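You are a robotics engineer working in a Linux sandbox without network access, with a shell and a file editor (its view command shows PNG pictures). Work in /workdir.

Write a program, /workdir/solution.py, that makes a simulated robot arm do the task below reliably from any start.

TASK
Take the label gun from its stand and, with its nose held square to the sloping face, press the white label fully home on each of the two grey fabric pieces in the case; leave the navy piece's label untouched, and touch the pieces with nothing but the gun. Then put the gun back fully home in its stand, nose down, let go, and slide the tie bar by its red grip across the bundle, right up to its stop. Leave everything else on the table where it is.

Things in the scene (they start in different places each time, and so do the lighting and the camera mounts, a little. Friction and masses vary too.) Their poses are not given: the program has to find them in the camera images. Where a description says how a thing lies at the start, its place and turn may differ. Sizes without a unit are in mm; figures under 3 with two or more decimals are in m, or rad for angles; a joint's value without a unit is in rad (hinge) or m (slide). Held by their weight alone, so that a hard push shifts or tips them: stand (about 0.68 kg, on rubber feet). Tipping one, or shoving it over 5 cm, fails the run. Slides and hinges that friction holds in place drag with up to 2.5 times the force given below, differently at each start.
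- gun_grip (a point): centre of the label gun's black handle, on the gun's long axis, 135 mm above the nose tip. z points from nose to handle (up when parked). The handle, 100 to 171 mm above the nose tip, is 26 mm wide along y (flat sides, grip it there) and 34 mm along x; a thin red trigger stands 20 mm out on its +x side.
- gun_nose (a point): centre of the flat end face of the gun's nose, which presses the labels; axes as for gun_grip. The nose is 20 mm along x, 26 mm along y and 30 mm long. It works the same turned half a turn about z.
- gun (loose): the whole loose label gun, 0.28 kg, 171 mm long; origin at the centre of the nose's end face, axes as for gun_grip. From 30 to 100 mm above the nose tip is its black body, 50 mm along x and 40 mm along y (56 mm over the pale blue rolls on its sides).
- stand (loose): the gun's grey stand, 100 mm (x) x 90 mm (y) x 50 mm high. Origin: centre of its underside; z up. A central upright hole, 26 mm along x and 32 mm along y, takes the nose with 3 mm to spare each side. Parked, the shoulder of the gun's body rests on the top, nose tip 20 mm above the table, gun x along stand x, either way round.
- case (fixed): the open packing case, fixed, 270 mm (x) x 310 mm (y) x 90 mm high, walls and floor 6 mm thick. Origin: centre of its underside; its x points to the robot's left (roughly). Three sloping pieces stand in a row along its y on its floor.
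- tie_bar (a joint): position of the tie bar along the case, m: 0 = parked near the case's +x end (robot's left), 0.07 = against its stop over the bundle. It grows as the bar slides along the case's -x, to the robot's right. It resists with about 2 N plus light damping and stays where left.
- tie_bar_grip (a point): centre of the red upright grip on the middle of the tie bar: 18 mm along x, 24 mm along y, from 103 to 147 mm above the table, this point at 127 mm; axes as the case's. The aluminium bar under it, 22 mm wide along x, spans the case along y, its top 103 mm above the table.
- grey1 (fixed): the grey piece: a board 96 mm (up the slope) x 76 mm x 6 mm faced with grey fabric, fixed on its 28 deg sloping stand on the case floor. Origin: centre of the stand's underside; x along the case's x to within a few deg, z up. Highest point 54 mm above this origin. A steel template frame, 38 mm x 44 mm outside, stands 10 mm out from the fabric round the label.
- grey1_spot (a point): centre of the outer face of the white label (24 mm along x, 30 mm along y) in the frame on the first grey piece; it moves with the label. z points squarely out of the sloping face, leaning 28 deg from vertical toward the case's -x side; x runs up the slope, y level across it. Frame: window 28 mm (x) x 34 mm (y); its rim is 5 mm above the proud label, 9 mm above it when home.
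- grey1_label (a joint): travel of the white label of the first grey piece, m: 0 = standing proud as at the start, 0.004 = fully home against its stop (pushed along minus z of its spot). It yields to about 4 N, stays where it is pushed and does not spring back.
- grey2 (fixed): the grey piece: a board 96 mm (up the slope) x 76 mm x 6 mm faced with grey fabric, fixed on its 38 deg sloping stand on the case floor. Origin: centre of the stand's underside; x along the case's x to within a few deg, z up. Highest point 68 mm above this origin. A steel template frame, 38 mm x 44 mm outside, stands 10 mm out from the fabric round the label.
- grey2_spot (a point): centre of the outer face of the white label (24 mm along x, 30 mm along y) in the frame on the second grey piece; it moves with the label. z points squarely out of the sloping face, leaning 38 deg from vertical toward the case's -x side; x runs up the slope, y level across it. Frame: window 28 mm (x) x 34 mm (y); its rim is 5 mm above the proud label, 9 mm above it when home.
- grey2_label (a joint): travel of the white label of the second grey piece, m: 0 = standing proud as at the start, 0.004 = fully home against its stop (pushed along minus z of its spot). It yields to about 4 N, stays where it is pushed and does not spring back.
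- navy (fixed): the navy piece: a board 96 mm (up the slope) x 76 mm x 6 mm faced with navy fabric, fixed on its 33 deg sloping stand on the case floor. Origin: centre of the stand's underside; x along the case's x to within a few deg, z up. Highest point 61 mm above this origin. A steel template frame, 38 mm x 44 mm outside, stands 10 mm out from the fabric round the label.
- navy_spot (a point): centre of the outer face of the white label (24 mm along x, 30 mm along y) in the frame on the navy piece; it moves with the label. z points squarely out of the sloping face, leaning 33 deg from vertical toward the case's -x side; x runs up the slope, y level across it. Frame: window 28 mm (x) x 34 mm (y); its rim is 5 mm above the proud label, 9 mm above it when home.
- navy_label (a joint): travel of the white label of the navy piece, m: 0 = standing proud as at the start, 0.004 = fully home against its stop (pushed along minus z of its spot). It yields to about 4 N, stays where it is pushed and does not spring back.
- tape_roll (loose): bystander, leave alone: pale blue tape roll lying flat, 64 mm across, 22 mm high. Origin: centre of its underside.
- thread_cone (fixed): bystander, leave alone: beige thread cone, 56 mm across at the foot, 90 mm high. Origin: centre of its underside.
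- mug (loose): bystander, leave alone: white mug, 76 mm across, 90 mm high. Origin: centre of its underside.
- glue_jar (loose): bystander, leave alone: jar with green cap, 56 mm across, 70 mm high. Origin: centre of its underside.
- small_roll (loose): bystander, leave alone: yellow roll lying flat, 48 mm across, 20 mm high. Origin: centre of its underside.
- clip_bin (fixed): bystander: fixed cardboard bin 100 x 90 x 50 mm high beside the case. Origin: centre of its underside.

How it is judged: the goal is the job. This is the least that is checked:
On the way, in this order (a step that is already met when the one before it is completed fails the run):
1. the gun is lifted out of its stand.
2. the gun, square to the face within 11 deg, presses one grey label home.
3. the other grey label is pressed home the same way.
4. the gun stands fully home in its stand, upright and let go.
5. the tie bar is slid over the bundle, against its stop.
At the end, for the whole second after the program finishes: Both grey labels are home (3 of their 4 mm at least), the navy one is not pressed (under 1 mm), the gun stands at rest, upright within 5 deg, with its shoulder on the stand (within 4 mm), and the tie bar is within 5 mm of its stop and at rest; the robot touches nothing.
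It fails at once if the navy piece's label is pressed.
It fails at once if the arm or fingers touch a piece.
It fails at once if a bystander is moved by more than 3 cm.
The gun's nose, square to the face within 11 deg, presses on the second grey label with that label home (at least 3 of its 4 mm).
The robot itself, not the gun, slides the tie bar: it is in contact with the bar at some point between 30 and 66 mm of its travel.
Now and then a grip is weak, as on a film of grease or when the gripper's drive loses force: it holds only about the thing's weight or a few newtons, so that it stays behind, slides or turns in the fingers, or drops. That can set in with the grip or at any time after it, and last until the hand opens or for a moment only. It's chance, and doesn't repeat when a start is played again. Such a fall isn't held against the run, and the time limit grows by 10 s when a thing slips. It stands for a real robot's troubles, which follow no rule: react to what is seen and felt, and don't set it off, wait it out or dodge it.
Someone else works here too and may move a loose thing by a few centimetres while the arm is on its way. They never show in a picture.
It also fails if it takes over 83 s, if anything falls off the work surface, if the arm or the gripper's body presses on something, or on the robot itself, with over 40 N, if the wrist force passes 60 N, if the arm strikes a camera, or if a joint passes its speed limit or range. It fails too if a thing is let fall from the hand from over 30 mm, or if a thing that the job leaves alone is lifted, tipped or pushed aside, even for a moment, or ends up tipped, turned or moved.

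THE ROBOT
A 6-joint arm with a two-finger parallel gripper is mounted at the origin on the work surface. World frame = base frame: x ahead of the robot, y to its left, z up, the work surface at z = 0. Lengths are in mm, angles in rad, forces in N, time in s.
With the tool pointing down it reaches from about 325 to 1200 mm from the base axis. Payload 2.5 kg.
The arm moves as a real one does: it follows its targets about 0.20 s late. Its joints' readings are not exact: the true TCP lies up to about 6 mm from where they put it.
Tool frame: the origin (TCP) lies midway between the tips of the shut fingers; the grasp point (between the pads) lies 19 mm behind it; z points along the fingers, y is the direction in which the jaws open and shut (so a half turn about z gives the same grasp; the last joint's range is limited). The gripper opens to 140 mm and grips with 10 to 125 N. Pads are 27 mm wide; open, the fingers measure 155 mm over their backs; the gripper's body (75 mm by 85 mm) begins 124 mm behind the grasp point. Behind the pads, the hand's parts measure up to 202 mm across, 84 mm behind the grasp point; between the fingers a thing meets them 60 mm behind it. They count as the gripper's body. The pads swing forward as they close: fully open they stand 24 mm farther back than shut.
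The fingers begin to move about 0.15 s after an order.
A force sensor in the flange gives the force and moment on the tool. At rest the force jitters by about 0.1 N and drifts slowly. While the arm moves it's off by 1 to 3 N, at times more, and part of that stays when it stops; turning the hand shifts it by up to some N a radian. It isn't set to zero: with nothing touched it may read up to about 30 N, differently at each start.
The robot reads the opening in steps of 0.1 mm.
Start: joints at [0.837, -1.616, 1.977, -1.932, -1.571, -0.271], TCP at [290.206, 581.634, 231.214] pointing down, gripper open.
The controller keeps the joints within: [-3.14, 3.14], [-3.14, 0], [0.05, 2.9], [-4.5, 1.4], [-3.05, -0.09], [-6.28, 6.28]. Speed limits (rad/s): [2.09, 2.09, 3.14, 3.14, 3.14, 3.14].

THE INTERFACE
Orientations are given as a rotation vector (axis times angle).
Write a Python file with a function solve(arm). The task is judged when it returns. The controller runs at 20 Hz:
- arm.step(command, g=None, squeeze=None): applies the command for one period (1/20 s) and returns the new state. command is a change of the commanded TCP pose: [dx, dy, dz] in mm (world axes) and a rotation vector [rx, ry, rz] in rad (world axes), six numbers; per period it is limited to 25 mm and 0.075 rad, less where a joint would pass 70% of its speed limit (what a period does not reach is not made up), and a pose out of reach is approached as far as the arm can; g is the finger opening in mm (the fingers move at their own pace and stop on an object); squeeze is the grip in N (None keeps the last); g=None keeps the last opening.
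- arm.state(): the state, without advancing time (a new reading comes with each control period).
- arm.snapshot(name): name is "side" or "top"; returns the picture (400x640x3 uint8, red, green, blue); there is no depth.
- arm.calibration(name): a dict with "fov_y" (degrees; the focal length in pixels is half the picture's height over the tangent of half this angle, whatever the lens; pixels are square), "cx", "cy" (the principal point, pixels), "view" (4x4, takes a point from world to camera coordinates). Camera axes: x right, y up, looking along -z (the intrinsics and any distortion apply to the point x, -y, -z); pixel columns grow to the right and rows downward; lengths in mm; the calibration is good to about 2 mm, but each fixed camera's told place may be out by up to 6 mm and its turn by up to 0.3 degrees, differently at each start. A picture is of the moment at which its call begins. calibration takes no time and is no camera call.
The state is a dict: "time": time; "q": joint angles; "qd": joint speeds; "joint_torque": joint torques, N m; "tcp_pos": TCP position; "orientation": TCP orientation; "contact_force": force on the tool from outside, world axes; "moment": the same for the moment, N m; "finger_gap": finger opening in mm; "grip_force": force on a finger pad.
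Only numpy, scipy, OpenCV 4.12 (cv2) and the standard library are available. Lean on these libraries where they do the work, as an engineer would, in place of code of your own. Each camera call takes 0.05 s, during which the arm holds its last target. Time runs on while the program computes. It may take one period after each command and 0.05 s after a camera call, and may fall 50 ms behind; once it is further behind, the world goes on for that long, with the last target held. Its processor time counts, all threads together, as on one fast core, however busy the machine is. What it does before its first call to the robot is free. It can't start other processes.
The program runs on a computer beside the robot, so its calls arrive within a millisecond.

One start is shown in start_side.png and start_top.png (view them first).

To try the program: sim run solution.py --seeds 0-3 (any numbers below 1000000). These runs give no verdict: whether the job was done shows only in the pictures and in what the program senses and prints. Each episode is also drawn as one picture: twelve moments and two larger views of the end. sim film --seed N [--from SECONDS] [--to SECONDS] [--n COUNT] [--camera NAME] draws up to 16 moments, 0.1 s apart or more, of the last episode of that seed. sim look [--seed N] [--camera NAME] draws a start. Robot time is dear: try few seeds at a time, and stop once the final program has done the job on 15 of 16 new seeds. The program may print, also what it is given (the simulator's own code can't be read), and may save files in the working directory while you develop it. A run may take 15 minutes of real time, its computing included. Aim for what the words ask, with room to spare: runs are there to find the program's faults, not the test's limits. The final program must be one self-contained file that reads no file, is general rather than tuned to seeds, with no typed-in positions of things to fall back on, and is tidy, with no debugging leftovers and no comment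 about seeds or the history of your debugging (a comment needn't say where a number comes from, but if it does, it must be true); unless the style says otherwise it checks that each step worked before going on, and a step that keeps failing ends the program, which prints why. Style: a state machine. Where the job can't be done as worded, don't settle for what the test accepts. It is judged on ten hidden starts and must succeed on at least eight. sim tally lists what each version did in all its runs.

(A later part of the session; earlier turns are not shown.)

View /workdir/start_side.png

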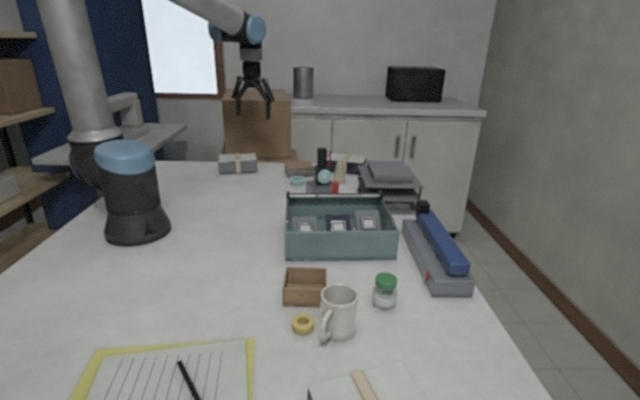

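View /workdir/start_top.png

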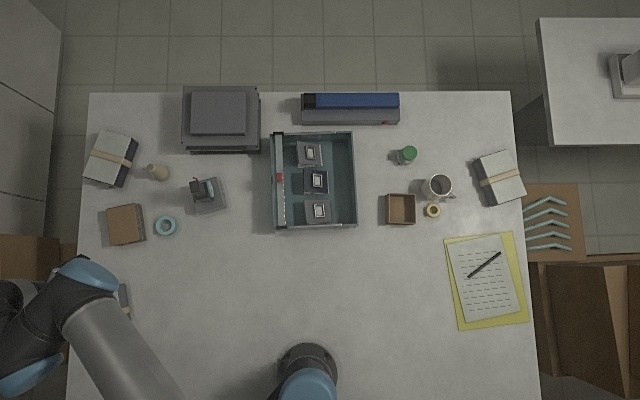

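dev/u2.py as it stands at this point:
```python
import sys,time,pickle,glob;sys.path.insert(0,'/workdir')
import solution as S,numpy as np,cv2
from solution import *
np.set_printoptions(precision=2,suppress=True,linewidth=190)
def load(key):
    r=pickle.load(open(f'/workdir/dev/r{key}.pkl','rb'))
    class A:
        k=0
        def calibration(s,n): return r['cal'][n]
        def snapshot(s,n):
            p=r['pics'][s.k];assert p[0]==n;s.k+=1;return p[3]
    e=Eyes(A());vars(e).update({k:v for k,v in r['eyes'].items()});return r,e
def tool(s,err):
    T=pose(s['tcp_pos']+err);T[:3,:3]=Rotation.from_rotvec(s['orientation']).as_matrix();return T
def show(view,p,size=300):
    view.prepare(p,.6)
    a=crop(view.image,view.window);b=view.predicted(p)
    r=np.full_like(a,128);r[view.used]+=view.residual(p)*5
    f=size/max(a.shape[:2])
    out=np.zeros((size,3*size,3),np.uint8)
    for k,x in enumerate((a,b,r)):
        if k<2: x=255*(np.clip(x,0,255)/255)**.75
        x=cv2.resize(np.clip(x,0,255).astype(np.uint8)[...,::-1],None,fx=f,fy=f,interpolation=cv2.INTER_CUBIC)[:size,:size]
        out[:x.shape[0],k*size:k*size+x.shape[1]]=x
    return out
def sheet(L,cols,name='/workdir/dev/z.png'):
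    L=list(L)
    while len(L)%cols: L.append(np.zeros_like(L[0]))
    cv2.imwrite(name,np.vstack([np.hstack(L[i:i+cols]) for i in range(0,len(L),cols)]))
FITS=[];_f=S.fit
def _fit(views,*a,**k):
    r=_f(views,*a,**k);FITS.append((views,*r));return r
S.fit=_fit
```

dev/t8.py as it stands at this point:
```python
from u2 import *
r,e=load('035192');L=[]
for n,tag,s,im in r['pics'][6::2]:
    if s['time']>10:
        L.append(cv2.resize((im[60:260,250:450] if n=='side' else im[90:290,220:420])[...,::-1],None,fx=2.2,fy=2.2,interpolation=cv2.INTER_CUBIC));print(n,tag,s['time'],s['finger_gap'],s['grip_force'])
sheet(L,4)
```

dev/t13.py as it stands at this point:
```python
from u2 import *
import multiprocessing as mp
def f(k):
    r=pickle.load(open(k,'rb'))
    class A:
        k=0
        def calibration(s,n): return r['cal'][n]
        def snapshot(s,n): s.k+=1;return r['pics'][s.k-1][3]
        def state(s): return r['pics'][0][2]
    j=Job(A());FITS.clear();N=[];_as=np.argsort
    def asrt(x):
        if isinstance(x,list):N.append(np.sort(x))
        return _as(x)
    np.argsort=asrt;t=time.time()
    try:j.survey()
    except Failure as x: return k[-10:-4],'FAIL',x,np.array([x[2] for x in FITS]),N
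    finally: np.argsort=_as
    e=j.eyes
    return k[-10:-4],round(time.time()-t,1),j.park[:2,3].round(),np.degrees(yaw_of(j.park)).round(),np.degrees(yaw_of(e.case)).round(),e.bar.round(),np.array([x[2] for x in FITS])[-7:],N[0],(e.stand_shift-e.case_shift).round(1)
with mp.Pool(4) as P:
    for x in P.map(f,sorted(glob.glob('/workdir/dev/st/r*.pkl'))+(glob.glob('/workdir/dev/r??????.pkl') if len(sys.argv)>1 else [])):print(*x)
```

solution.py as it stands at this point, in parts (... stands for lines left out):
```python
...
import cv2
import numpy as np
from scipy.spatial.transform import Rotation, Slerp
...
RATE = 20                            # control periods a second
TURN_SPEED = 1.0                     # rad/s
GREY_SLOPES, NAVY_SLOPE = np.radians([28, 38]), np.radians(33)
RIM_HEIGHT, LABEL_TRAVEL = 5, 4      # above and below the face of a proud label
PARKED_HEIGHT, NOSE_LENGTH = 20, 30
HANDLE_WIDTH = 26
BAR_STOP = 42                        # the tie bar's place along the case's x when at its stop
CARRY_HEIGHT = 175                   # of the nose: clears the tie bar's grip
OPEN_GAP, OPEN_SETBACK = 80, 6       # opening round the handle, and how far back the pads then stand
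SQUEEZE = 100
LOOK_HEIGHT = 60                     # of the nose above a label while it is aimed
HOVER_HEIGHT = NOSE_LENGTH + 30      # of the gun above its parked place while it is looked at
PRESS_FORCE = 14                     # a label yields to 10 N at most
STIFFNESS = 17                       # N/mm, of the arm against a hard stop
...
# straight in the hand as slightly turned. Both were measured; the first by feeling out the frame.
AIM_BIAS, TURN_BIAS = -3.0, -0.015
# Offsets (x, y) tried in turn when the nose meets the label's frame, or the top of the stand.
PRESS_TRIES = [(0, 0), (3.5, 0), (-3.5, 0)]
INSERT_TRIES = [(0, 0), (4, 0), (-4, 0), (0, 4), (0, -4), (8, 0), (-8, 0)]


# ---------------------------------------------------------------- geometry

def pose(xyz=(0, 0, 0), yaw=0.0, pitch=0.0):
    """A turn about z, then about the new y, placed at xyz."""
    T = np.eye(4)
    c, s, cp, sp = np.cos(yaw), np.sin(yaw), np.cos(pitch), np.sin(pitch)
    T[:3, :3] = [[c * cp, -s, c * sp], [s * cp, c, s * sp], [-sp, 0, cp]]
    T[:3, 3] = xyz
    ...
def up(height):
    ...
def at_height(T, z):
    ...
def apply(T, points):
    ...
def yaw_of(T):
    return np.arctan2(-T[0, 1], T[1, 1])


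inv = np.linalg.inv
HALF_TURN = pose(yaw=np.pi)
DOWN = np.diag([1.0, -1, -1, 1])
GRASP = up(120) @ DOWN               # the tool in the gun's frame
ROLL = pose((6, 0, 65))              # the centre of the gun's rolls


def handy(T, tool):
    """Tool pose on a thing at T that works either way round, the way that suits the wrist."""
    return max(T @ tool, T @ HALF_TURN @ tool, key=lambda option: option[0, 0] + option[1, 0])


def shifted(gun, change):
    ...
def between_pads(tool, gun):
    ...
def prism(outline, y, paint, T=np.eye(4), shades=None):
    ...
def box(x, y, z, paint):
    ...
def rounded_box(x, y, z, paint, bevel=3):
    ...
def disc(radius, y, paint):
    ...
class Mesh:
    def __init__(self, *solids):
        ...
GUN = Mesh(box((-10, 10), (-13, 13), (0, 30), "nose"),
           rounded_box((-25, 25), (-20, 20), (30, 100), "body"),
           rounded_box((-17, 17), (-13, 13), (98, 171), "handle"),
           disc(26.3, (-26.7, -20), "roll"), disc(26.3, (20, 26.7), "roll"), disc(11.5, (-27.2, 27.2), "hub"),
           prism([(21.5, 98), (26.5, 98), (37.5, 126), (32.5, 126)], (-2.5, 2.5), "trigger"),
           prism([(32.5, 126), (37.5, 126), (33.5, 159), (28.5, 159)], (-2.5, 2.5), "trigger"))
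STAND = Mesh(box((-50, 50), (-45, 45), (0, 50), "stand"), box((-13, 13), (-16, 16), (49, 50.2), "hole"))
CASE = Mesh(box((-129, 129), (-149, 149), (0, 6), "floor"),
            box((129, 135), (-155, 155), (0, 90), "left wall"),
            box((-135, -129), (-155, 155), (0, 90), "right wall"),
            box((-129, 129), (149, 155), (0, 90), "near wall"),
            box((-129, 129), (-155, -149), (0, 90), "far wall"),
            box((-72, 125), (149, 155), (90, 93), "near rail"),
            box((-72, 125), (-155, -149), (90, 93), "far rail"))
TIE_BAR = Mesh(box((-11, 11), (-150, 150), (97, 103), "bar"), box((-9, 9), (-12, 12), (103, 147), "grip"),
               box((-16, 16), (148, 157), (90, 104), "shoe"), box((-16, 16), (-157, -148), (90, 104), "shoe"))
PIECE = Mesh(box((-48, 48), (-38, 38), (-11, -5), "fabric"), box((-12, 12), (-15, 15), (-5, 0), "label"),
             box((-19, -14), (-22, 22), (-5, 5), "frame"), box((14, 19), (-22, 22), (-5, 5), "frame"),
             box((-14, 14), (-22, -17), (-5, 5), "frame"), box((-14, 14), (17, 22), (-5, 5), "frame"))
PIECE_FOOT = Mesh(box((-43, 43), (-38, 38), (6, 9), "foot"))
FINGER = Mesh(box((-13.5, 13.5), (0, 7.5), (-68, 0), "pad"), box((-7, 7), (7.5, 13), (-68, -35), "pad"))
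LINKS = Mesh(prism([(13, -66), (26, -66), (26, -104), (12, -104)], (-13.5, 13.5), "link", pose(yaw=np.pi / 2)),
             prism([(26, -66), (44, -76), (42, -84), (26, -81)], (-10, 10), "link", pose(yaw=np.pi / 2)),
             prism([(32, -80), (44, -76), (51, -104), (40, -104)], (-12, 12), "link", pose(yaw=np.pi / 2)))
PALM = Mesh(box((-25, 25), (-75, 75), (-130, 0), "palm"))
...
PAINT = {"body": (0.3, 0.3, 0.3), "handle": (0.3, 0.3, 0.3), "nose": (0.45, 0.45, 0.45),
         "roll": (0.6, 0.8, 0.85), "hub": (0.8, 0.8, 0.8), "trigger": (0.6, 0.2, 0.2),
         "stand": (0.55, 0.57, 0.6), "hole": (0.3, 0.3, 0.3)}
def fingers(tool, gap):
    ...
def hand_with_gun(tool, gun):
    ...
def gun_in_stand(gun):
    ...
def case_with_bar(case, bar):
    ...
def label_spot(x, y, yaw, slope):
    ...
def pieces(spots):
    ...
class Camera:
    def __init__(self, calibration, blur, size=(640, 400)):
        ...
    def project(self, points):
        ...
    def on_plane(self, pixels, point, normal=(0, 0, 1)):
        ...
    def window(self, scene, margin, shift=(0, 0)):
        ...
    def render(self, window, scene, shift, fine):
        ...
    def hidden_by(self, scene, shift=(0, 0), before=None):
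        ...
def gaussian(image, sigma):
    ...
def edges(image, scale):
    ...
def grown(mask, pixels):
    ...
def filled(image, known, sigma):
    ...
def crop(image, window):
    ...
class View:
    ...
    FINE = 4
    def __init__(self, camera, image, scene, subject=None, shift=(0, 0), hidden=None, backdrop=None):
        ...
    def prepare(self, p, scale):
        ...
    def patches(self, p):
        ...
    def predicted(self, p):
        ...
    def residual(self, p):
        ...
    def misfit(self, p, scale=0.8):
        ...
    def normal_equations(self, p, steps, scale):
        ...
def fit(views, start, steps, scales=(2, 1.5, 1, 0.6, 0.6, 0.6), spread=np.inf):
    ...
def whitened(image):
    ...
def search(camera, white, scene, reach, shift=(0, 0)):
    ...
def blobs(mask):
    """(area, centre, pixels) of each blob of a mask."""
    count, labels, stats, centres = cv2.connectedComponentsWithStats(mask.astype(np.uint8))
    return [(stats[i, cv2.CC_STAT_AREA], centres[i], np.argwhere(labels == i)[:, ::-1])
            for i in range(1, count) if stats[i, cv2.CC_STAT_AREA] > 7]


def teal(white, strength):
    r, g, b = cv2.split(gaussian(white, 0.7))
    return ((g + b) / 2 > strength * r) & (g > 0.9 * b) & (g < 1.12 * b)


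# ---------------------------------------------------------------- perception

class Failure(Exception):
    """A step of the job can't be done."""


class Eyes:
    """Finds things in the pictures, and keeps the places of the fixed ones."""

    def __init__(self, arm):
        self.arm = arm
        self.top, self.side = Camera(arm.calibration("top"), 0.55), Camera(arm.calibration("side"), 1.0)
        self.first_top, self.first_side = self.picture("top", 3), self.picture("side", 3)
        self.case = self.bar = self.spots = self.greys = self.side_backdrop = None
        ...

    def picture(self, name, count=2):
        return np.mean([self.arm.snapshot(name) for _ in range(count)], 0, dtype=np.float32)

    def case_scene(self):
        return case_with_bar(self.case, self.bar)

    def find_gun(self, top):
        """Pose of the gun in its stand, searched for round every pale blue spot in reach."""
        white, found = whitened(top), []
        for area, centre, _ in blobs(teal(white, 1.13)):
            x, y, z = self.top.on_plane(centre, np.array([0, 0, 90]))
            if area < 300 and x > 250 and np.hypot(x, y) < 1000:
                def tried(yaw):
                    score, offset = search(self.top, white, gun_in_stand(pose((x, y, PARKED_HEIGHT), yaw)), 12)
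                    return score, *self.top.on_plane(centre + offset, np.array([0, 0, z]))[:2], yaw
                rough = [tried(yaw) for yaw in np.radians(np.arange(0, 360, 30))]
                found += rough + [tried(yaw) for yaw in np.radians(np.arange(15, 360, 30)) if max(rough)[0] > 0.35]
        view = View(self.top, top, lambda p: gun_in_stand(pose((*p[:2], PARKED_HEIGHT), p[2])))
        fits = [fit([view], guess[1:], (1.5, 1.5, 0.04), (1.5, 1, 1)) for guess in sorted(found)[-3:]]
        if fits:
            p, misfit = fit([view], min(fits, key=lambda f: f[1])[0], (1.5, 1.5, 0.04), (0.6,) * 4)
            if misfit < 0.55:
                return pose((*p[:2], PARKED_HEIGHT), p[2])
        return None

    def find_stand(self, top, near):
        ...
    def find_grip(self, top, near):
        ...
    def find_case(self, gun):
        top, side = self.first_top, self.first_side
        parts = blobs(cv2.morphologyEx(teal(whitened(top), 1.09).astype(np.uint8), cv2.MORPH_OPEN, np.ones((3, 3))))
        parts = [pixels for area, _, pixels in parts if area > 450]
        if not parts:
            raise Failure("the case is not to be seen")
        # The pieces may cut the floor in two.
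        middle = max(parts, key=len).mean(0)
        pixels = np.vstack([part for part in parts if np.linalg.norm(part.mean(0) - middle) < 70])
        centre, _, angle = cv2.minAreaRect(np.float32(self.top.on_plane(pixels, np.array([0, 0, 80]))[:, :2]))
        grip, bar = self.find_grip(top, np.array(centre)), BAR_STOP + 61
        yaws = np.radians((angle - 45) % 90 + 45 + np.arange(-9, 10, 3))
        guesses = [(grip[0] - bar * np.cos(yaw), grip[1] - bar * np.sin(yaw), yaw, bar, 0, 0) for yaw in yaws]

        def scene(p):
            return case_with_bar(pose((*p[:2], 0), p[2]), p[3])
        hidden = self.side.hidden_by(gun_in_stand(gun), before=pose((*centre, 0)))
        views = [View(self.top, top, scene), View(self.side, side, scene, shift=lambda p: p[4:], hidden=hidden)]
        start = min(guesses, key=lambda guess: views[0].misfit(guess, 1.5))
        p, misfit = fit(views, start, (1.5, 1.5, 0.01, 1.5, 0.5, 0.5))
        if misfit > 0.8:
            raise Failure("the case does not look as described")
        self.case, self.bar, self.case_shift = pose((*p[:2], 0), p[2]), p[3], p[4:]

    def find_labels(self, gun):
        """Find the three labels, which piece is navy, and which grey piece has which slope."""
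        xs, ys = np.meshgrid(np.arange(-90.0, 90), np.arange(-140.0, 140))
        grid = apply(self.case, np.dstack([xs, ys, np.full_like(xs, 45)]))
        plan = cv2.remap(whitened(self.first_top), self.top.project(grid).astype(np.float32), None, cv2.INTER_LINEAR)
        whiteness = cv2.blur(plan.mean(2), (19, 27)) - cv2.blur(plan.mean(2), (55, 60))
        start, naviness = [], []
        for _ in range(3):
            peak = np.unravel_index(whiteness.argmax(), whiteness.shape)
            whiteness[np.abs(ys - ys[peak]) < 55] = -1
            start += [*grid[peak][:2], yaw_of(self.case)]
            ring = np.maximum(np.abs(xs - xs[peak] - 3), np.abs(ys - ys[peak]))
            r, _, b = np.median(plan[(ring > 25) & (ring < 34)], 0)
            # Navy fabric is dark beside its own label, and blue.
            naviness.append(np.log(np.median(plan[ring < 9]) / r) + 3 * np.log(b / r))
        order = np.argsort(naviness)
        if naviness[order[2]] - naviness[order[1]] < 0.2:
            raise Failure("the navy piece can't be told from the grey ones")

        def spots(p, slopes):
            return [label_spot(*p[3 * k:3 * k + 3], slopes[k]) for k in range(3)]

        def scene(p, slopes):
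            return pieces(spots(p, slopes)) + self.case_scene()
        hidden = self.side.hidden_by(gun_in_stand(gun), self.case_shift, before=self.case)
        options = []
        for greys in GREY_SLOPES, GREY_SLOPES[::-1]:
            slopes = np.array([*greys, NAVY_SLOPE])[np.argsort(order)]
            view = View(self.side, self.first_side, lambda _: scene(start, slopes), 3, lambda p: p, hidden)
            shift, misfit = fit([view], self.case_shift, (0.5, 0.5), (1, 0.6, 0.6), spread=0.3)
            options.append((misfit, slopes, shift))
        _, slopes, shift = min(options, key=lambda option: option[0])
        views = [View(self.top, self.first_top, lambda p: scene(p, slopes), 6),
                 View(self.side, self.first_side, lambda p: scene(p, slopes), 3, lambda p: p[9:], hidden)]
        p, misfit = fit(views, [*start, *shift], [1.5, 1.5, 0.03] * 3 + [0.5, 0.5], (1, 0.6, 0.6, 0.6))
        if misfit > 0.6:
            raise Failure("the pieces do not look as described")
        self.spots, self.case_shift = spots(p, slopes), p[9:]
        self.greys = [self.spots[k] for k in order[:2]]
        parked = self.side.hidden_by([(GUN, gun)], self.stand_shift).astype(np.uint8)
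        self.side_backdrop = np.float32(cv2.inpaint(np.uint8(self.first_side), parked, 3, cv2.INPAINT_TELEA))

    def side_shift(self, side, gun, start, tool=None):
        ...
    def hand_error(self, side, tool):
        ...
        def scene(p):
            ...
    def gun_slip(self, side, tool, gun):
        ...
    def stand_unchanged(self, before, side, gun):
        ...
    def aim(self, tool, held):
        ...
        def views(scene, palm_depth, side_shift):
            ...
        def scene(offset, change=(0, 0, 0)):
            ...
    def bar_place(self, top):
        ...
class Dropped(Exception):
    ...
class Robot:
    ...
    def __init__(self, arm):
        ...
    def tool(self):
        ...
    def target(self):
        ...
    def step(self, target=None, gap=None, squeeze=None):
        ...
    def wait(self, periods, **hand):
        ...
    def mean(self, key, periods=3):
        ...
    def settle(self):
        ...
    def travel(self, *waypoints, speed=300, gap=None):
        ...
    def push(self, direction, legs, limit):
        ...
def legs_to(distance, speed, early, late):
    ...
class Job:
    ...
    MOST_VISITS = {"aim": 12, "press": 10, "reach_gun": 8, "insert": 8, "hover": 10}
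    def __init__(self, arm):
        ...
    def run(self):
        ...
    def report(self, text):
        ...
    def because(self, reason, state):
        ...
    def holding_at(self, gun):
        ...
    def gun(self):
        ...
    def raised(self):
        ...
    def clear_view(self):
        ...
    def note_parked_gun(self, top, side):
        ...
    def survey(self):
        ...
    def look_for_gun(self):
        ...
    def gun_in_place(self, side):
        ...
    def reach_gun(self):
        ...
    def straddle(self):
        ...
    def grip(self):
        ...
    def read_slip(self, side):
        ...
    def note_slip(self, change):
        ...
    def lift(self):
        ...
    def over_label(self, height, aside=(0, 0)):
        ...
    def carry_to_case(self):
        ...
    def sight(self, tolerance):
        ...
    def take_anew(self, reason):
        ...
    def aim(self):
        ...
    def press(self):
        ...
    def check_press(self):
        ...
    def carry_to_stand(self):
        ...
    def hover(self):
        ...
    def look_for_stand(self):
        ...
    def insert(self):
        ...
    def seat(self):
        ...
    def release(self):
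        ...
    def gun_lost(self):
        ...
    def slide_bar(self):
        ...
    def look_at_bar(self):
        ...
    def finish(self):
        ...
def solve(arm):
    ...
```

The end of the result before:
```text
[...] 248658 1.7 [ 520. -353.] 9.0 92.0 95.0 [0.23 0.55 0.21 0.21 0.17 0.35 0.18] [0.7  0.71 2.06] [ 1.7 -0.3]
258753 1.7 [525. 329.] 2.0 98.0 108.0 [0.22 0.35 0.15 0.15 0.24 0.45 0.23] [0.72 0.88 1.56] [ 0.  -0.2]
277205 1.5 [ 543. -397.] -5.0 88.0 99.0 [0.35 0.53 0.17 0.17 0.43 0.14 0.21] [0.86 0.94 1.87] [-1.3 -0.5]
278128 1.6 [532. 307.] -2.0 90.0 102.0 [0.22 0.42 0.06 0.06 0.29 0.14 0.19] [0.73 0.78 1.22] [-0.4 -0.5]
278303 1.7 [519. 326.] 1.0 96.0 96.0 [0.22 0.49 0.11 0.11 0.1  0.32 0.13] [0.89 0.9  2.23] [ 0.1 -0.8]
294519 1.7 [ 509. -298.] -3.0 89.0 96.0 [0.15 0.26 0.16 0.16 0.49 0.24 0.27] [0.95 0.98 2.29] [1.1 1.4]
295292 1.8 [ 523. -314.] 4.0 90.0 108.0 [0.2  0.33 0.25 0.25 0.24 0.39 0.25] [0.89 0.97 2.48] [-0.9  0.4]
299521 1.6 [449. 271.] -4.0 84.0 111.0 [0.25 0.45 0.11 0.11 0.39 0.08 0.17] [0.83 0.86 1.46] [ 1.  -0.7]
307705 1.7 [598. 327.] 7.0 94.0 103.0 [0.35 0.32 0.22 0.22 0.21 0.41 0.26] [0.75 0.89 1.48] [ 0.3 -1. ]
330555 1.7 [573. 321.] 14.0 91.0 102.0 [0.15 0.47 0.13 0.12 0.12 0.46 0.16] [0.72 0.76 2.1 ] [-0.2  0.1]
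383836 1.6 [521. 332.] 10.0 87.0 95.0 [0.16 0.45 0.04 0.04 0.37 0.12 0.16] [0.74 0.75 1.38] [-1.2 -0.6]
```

```bash
cd /workdir/dev; cat > t8.py <<'E'
from u2 import *
L=[]
for k in '005426 114599 118453 078065 162758 078759 112231 121694'.split():
    r=pickle.load(open(f'st/r{k}.pkl','rb'));t=np.mean([p[3] for p in r['pics'][:3]],0,dtype=np.float32);s=np.mean([p[3] for p in r['pics'][3:]],0)
    w=whitened(t);m=np.clip(w*170,0,255);m[teal(w,1.13)]=(0,255,255)
    L.append(np.hstack([cv2.resize(np.clip(t*1.4,0,255)[110:280,160:460],None,fx=1.6,fy=1.6,interpolation=cv2.INTER_CUBIC),cv2.resize(m[110:280,160:460],(200,272)),cv2.resize(s[150:286,270:410],None,fx=2,fy=2)])[...,::-1].clip(0,255).astype(np.uint8))
sheet(L,2)
E
python3 t8.py
```

View /workdir/dev/z.png

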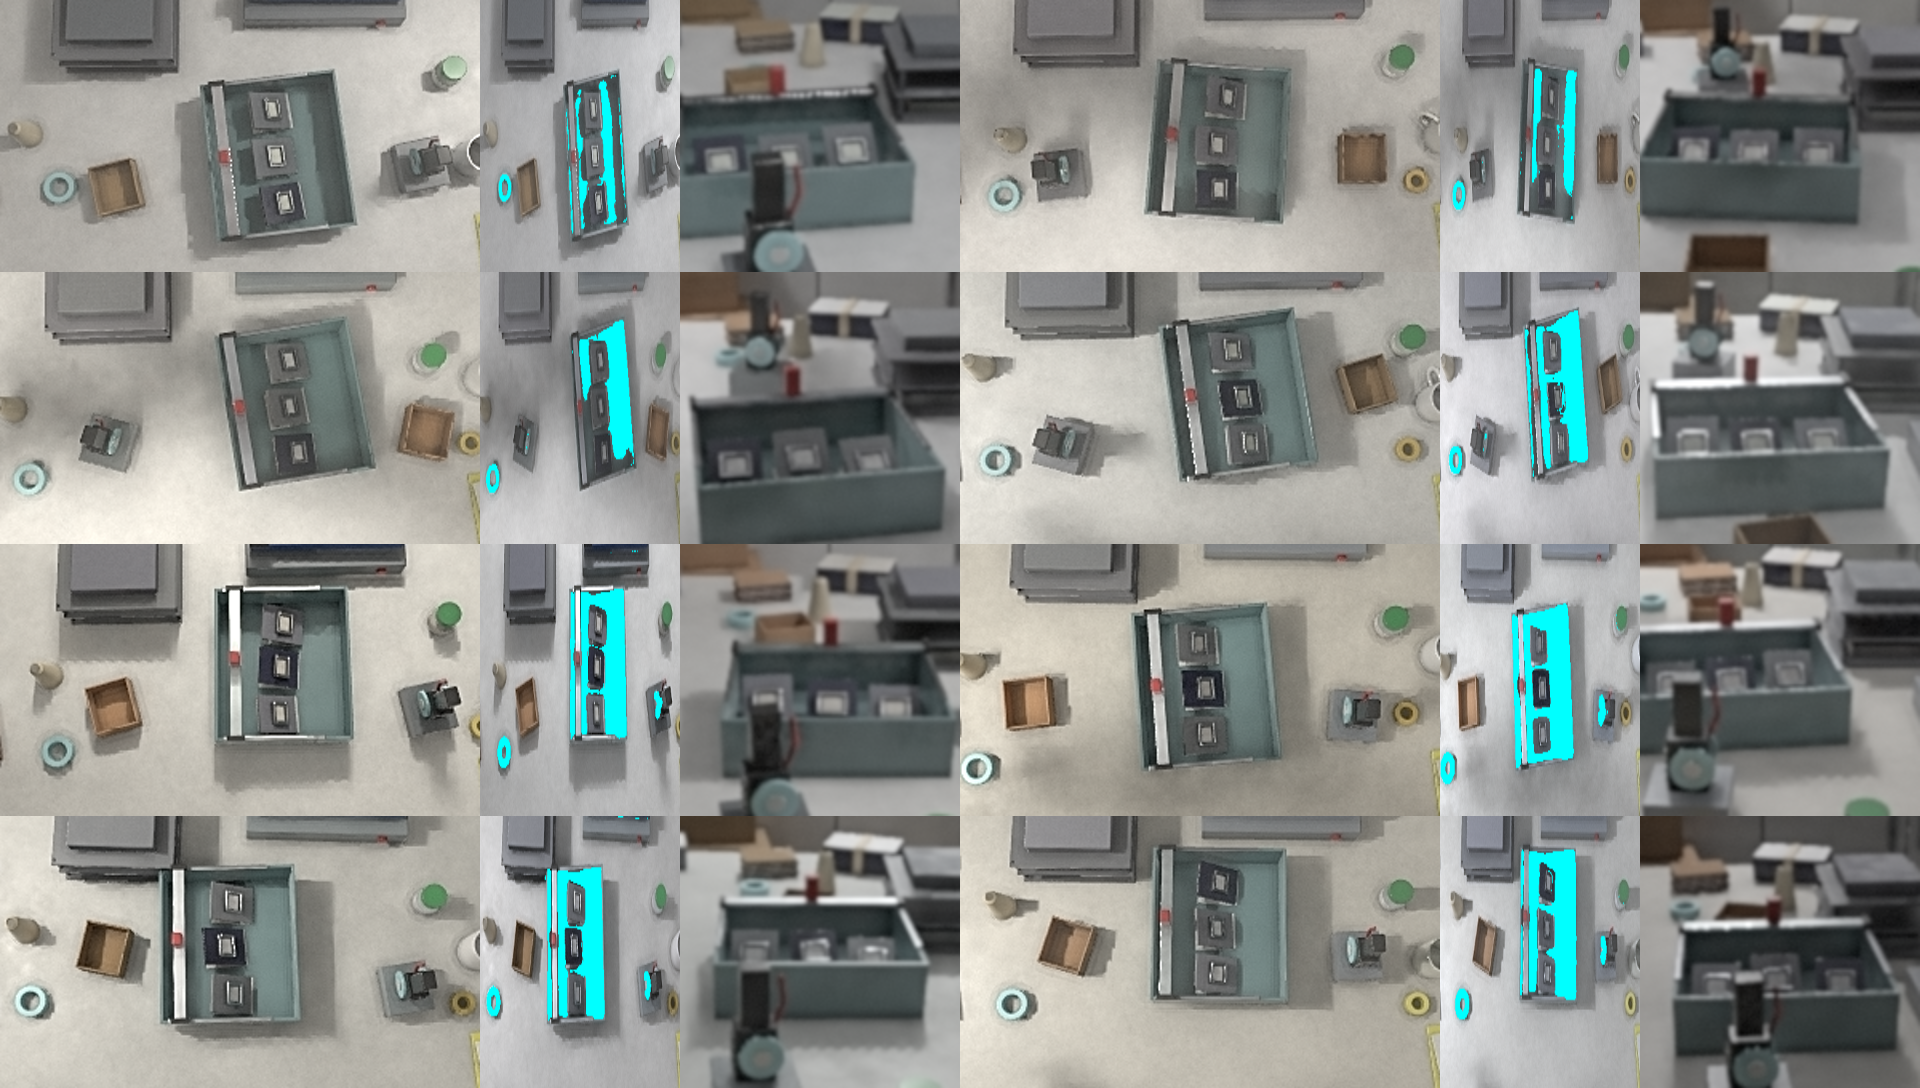

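```bash
cd /workdir; python3 - <<'E'
s=open('solution.py').read()
def rep(a,b):
    global s
    assert s.count(a)==1,(s.count(a),a);s=s.replace(a,b)
def between(a,b,new):
    global s
    i=s.index(a);j=s.index(b,i);s=s[:i]+new+s[j:]
between("def teal(white","# ---------------------------------------------------------------- perception",'''def tealness(white, sigma):
    """High where green and blue are alike and above red: on the case and the gun's rolls."""
    r, g, b = cv2.split(gaussian(white, sigma))
    return (np.minimum(g, b) - r - np.abs(g - b) / 2) / (g + 0.2)


def case_outline(white):
    """Convex outline, in pixels, of the case's teal floor and walls."""
    teal = tealness(white, 1)
    mask = cv2.morphologyEx(np.uint8(teal > 0.4 * np.percentile(teal, 99.3)), cv2.MORPH_OPEN, np.ones((3, 3)))
    parts = [pixels for area, _, pixels in blobs(mask) if area > 450]
    if not parts:
        raise Failure("the case is not to be seen")
    # The pieces may cut the floor in two.
    middle = max(parts, key=len).mean(0)
    pixels = np.vstack([part for part in parts if np.linalg.norm(part.mean(0) - middle) < 60])
    return cv2.convexHull(np.int32(pixels))[:, 0]


''')
rep('''class Failure(Exception):
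    """A step of the job can't be done."""


''','')
rep('''# ---------------------------------------------------------------- geometry
''','''class Failure(Exception):
    """A step of the job can't be done."""


# ---------------------------------------------------------------- geometry
''')
between("    def find_gun(self, top):","        view = View(self.top, top, lambda p: gun_in_stand",'''    def roll_candidates(self, white, count=7):
        """The most teal spots that are within reach and outside the case."""
        teal = tealness(white, 1.5)
        cv2.fillConvexPoly(teal, case_outline(whitened(self.first_top)), 0)
        peaks = np.argwhere((teal == cv2.dilate(teal, np.ones((15, 15)))) & (teal > 0.01))[:, ::-1]
        x, y, _ = self.top.on_plane(peaks, ROLL_LEVEL).T
        peaks = peaks[(x > 250) & (np.hypot(x, y) < 1000)]
        return sorted(peaks, key=lambda peak: -teal[peak[1], peak[0]])[:count]

    def find_gun(self, top):
        """Pose of the gun in its stand, or None."""
        white, found = whitened(top), []

        def tried(pixel, yaw):
            x, y, _ = self.top.on_plane(pixel, ROLL_LEVEL)
            score, offset = search(self.top, white, gun_in_stand(pose((x, y, PARKED_HEIGHT), yaw)), 12)
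            return score, *self.top.on_plane(pixel + offset, ROLL_LEVEL)[:2], yaw
        for pixel in self.roll_candidates(white):
            rough = [tried(pixel, yaw) for yaw in np.radians(np.arange(0, 360, 30))]
            if max(rough)[0] > 0.35:
                found += rough + [tried(pixel, yaw) for yaw in np.radians(np.arange(15, 360, 30))]
''')
rep("ROLL = pose((6, 0, 65))              # the centre of the gun's rolls\n","ROLL = pose((6, 0, 65))              # the centre of the gun's rolls\nROLL_LEVEL = np.array([0, 0, PARKED_HEIGHT + ROLL[2, 3]])\n")
rep("            if misfit < 0.55:\n","            if misfit < 0.48:\n")
between("        parts = blobs(cv2.morphologyEx(teal(","        grip, bar =",'''        outline = self.top.on_plane(case_outline(whitened(top)), np.array([0, 0, 80]))
        centre, _, angle = cv2.minAreaRect(np.float32(outline[:, :2]))
''')
rep('''        whiteness = cv2.blur(plan.mean(2), (19, 27)) - cv2.blur(plan.mean(2), (55, 60))
''','''        # A label is brighter than the fabric on all four sides of it.
        grey = plan.mean(2)
        sides = [np.roll(cv2.blur(grey, (9, 31)), dx, 1) for dx in (-28, 28)]
        sides += [np.roll(cv2.blur(grey, (31, 9)), dy, 0) for dy in (-30, 30)]
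        whiteness = np.where(np.abs(xs) < 60, cv2.blur(grey, (19, 27)) - np.max(sides, 0), -1)
''')
rep("np.arange(-140.0, 140))","np.arange(-150.0, 150))")
rep("        if misfit > 0.6:\n            raise Failure(\"the pieces","        if misfit > 0.5:\n            raise Failure(\"the pieces")
open('solution.py','w').write(s)
t=open('dev/t13.py').read()
t=t.replace("(e.stand_shift-e.case_shift).round(1)","(e.stand_shift-e.case_shift).round(1),np.array([apply(inv(e.case),s[:3,3])[:2] for s in e.spots]).round().astype(int).tolist()")
open('dev/t13.py','w').write(t)
E
cd dev; OMP_NUM_THREADS=1 python3 t13.py all
```

```text
005426 FAIL the gun is not to be seen standing in its stand [] []
015545 1.7 [ 523. -368.] 14.0 90.0 99.0 [0.25 0.52 0.17 0.17 0.17 0.45 0.14] [0.82 0.83 1.76] [-0.4  0.8] [[10, 93], [11, -91], [-3, 4]]
017255 1.8 [490. 332.] 16.0 97.0 96.0 [0.22 0.38 0.19 0.19 0.46 0.18 0.18] [0.86 0.9  2.36] [-1.1 -0.2] [[-10, 97], [-8, -91], [2, 0]]
029983 1.7 [ 494. -364.] -13.0 86.0 97.0 [0.22 0.45 0.28 0.28 0.19 0.41 0.21] [0.96 1.07 2.52] [ 2.3 -0.6] [[-7, 94], [-3, 3], [-15, -92]]
034715 1.8 [ 486. -337.] 2.0 98.0 94.0 [0.2  0.49 0.29 0.28 0.26 0.16 0.22] [0.99 1.24 2.37] [ 0.7 -1.3] [[-7, 2], [-6, 99], [-14, -97]]
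038695 1.6 [ 554. -326.] -1.0 91.0 96.0 [0.17 0.44 0.17 0.16 0.14 0.4  0.18] [0.85 0.89 2.24] [0.9 0.8] [[11, 97], [-8, -95], [6, -1]]
051832 1.8 [ 469. -398.] 14.0 97.0 106.0 [0.16 0.38 0.26 0.26 0.46 0.21 0.23] [0.81 0.94 2.37] [ 0. -1.] [[0, 98], [-8, -91], [6, -1]]
062260 1.9 [ 538. -384.] 12.0 97.0 96.0 [0.23 0.51 0.3  0.29 0.15 0.5  0.18] [0.82 0.87 1.64] [ 0.5 -0.5] [[-5, 3], [5, 97], [0, -93]]
062841 1.7 [ 454. -316.] -11.0 91.0 96.0 [0.29 0.51 0.22 0.22 0.39 0.22 0.25] [0.88 0.92 1.5 ] [0.  0.1] [[9, -94], [-8, 96], [5, 0]]
067471 1.6 [437. 276.] 10.0 88.0 94.0 [0.21 0.38 0.13 0.13 0.44 0.24 0.21] [0.89 1.03 1.76] [ 0.1 -0.4] [[-6, -1], [-8, 94], [7, -96]]
071133 1.7 [513. 318.] -10.0 82.0 98.0 [0.22 0.46 0.13 0.13 0.3  0.17 0.2 ] [0.73 0.74 1.4 ] [ 0.9 -0.9] [[-3, -98], [-5, 1], [-4, 97]]
078065 FAIL the gun is not to be seen standing in its stand [] []
078607 1.7 [500. 326.] 8.0 86.0 98.0 [0.23 0.3  0.23 0.22 0.18 0.43 0.21] [0.89 0.96 1.64] [-1.   0.4] [[-5, 95], [-12, -93], [-2, -2]]
078759 1.6 [ 485. -293.] -4.0 96.0 94.0 [0.17 0.22 0.17 0.17 0.36 0.34 0.32] [0.92 1.13 2.37] [1.3 0.1] [[4, 0], [5, 95], [40, -52]]
080636 1.7 [ 473. -341.] 4.0 92.0 109.0 [0.19 0.37 0.23 0.23 0.58 0.25 0.24] [0.62 0.7  2.18] [-0.4 -0.4] [[7, 97], [0, -92], [-6, 4]]
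112231 1.6 [ 499. -319.] 9.0 93.0 98.0 [0.22 0.24 0.19 0.19 0.31 0.26 0.36] [0.69 0.77 2.07] [0.7 0.3] [[9, -1], [-11, -93], [-3, 97]]
112844 1.8 [ 584. -298.] 9.0 97.0 92.0 [0.18 0.54 0.16 0.16 0.11 0.28 0.14] [0.79 0.92 2.34] [-0.3 -0.7] [[9, -96], [-15, 95], [-2, 4]]
114599 1.6 [482. 309.] 7.0 85.0 90.0 [0.22 0.39 0.19 0.2  0.19 0.44 0.19] [0.64 0.67 1.28] [-0.2 -0.3] [[-6, 95], [3, 2], [-11, -98]]
116064 FAIL the gun is not to be seen standing in its stand [] []
118453 1.8 [503. 283.] -17.0 98.0 108.0 [0.22 0.36 0.26 0.26 0.34 0.13 0.14] [0.6  0.63 1.13] [ 1.2 -0.7] [[5, 98], [-10, -94], [6, 2]]
121694 1.6 [ 562. -318.] 2.0 90.0 105.0 [0.21 0.29 0.17 0.43 0.27 0.36 0.31] [0.64 0.78 1.66] [-0.3 -1. ] [[-2, -95], [4, 2], [0, 95]]
160587 1.7 [525. 322.] 15.0 95.0 105.0 [0.21 0.52 0.09 0.09 0.11 0.22 0.15] [0.84 0.87 1.93] [-0.6 -0.3] [[-2, 1], [-8, 96], [-9, -93]]
162758 1.6 [ 525. -361.] 11.0 90.0 92.0 [0.18 0.38 0.28 0.29 0.47 0.23 0.24] [0.78 0.93 2.11] [-0.1 -0.6] [[1, 1], [-8, -92], [6, 98]]
182318 1.7 [ 438. -315.] 7.0 95.0 106.0 [0.17 0.4  0.1  0.1  0.23 0.38 0.19] [0.79 0.82 1.45] [0.4 1.5] [[4, -94], [11, 1], [-6, 98]]
198921 1.6 [582. 319.] 9.0 85.0 103.0 [0.19 0.43 0.15 0.15 0.41 0.25 0.23] [1.09 1.14 2.56] [ 0.3 -0.8] [[-9, 95], [4, -99], [3, -2]]
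209421 1.6 [ 630. -290.] 14.0 90.0 107.0 [0.2  0.39 0.32 0.33 0.27 0.45 0.27] [0.88 0.93 2.47] [-0.  -0.6] [[-6, -94], [-5, -1], [2, 98]]
221022 1.7 [486. 350.] 10.0 96.0 98.0 [0.24 0.42 0.14 0.14 0.37 0.09 0.13] [0.96 0.98 1.72] [-0.2 -0.4] [[-8, 96], [-5, -1], [12, -97]]
223929 1.7 [617. 342.] 6.0 81.0 108.0 [0.18 0.37 0.14 0.12 0.45 0.21 0.24] [0.72 0.78 1.6 ] [-0.4  0.3] [[-12, 98], [7, -92], [4, -2]]
225510 1.8 [ 454. -296.] -3.0 98.0 100.0 [0.27 0.46 0.19 0.19 0.21 0.1  0.13] [0.97 1.04 1.71] [ 0.1 -0.1] [[5, 2], [-1, 99], [7, -95]]
233826 1.8 [510. 317.] -17.0 82.0 102.0 [0.16 0.46 0.17 0.17 0.53 0.24 0.21] [0.72 0.74 2.58] [-0.1 -0.9] [[-11, 97], [3, 1], [8, -93]]
238628 1.6 [535. 291.] 1.0 88.0 109.0 [0.26 0.33 0.21 0.21 0.41 0.23 0.25] [0.93 1.03 2.34] [-1.   0.3] [[-4, 1], [0, -97], [-13, 94]]
248658 1.6 [ 520. -353.] 9.0 92.0 95.0 [0.23 0.55 0.21 0.2  0.17 0.34 0.19] [0.7  0.72 2.  ] [ 1.7 -0.3] [[2, -94], [10, 96], [-9, -1]]
258753 1.7 [525. 329.] 2.0 98.0 108.0 [0.21 0.35 0.14 0.14 0.23 0.45 0.23] [0.72 0.87 1.56] [ 0.1 -0.2] [[5, 94], [-1, 1], [-1, -97]]
277205 FAIL the gun is not to be seen standing in its stand [] []
278128 1.5 [532. 307.] -2.0 90.0 102.0 [0.22 0.42 0.05 0.05 0.29 0.14 0.19] [0.73 0.78 1.22] [-0.4 -0.5] [[-13, -2], [0, 96], [-6, -98]]
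278303 1.7 [520. 326.] 1.0 96.0 96.0 [0.21 0.49 0.11 0.11 0.1  0.33 0.13] [0.89 0.9  2.23] [-0.  -0.8] [[-1, 2], [3, -92], [-12, 96]]
294519 1.6 [ 509. -298.] -3.0 89.0 96.0 [0.16 0.26 0.16 0.16 0.51 0.25 0.27] [0.95 1.   2.29] [1.1 1.4] [[-4, -93], [14, -1], [11, 96]]
295292 1.6 [ 524. -314.] 4.0 90.0 107.0 [0.2  0.33 0.25 0.25 0.22 0.39 0.26] [0.89 0.96 2.49] [-1.   0.4] [[7, 1], [-7, 97], [-4, -99]]
299521 1.6 [449. 271.] -4.0 84.0 111.0 [0.25 0.45 0.11 0.11 0.39 0.08 0.17] [0.83 0.86 1.46] [ 1.  -0.7] [[-5, -94], [10, 0], [1, 93]]
307705 1.7 [598. 327.] 7.0 94.0 103.0 [0.35 0.32 0.22 0.21 0.2  0.4  0.27] [0.81 0.87 1.48] [ 0.2 -0.8] [[5, 96], [-8, -3], [9, -98]]
330555 1.6 [573. 321.] 14.0 91.0 102.0 [0.15 0.47 0.12 0.12 0.12 0.45 0.16] [0.73 0.76 2.1 ] [-0.3  0.1] [[-5, 1], [8, 97], [8, -97]]
383836 1.7 [521. 332.] 10.0 87.0 95.0 [0.16 0.45 0.04 0.04 0.37 0.12 0.16] [0.74 0.75 1.38] [-1.2 -0.6] [[5, -95], [-11, 95], [2, 2]]
189519 1.9 [490. 341.] 9.0 80.0 99.0 [0.21 0.31 0.17 0.17 0.36 0.18 0.18] [0.95 0.97 2.46] [-0.2 -0.3] [[-2, 99], [-8, 1], [2, -96]]
227628 1.7 [568. 343.] -12.0 84.0 96.0 [0.25 0.46 0.1  0.1  0.15 0.26 0.17] [0.74 0.79 1.24] [ 0.  -1.1] [[10, 3], [10, -96], [9, 97]]
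311821 1.8 [ 514. -316.] 7.0 97.0 93.0 [0.22 0.48 0.2  0.2  0.1  0.45 0.17] [0.8  0.82 2.18] [-0.   0.4] [[3, -92], [8, 1], [-11, 94]]
258551 1.7 [ 488. -325.] -3.0 83.0 94.0 [0.24 0.47 0.27 0.27 0.15 0.44 0.13] [0.76 0.79 1.98] [ 0.1 -0.3] [[-5, 2], [1, 94], [-5, -92]]
037876 FAIL the gun is not to be seen standing in its stand [] []
398434 1.7 [509. 375.] 10.0 83.0 106.0 [0.23 0.38 0.25 0.24 0.49 0.29 0.22] [0.84 0.9  1.43] [-0.7 -0.1] [[-6, 94], [4, -96], [6, -1]]
449106 1.6 [ 564. -329.] -4.0 95.0 106.0 [0.23 0.46 0.2  0.2  0.11 0.34 0.13] [0.87 0.88 2.36] [ 0.3 -0.3] [[-10, 95], [-10, 0], [-1, -93]]
050958 1.8 [ 500. -352.] -5.0 81.0 105.0 [0.35 0.41 0.21 0.21 0.12 0.31 0.19] [0.7  0.7  1.42] [-0.8 -0. ] [[9, 1], [6, 95], [-8, -94]]
135558 FAIL the gun is not to be seen standing in its stand [] []
315930 1.6 [469. 322.] 17.0 95.0 106.0 [0.23 0.48 0.13 0.13 0.47 0.2  0.22] [0.81 1.08 2.42] [-0.4 -0.1] [[8, 1], [7, 96], [-8, -97]]
023474 FAIL the gun is not to be seen standing in its stand [] []
083857 1.7 [563. 257.] -12.0 92.0 103.0 [0.28 0.33 0.23 0.23 0.5  0.28 0.27] [0.58 0.7  2.3 ] [0.8 0.9] [[2, -94], [0, 93], [8, -1]]
095540 1.7 [ 486. -298.] -18.0 92.0 92.0 [0.26 0.27 0.31 0.31 0.35 0.23 0.29] [0.76 0.86 1.49] [ 0.3 -0.5] [[3, -97], [0, 93], [-13, 2]]
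320004 1.7 [ 551. -320.] -6.0 88.0 97.0 [0.23 0.34 0.32 0.32 0.19 0.61 0.18] [0.65 0.68 1.46] [-0.6 -1.2] [[-13, -2], [-3, 93], [-10, -93]]
121186 1.6 [462. 243.] 6.0 91.0 103.0 [0.21 0.33 0.13 0.13 0.41 0.18 0.18] [0.8  0.91 2.32] [-0.3  0.1] [[-8, -96], [5, 0], [5, 97]]
317162 1.7 [510. 362.] -14.0 82.0 108.0 [0.28 0.24 0.26 0.26 0.35 0.31 0.31] [0.59 0.68 2.03] [0.6 0.3] [[0, 2], [4, -96], [8, 95]]
004221 1.7 [ 493. -330.] 13.0 95.0 106.0 [0.21 0.32 0.18 0.18 0.44 0.22 0.21] [0.72 0.92 2.43] [0.  0.7] [[11, 97], [9, 3], [5, -96]]
033549 1.7 [471. 342.] -4.0 99.0 101.0 [0.21 0.38 0.17 0.17 0.14 0.39 0.18] [0.71 0.72 2.3 ] [ 0.2 -0.8] [[6, 97], [-4, 1], [-3, -97]]
084809 1.7 [427. 297.] 12.0 87.0 104.0 [0.2  0.56 0.06 0.06 0.26 0.15 0.16] [0.83 0.87 1.82] [-1.  -0.5] [[-12, 0], [-15, -95], [-10, 98]]
035192 1.7 [574. 352.] -16.0 85.0 100.0 [0.34 0.26 0.28 0.27 0.5  0.23 0.28] [0.62 0.71 1.63] [0.5 0.2] [[-10, -93], [13, 92], [8, 3]]
029812 1.7 [ 573. -311.] 8.0 95.0 104.0 [0.31 0.41 0.24 0.24 0.15 0.36 0.18] [0.69 0.69 1.29] [ 0.9 -0.9] [[8, 2], [0, 97], [4, -96]]
```

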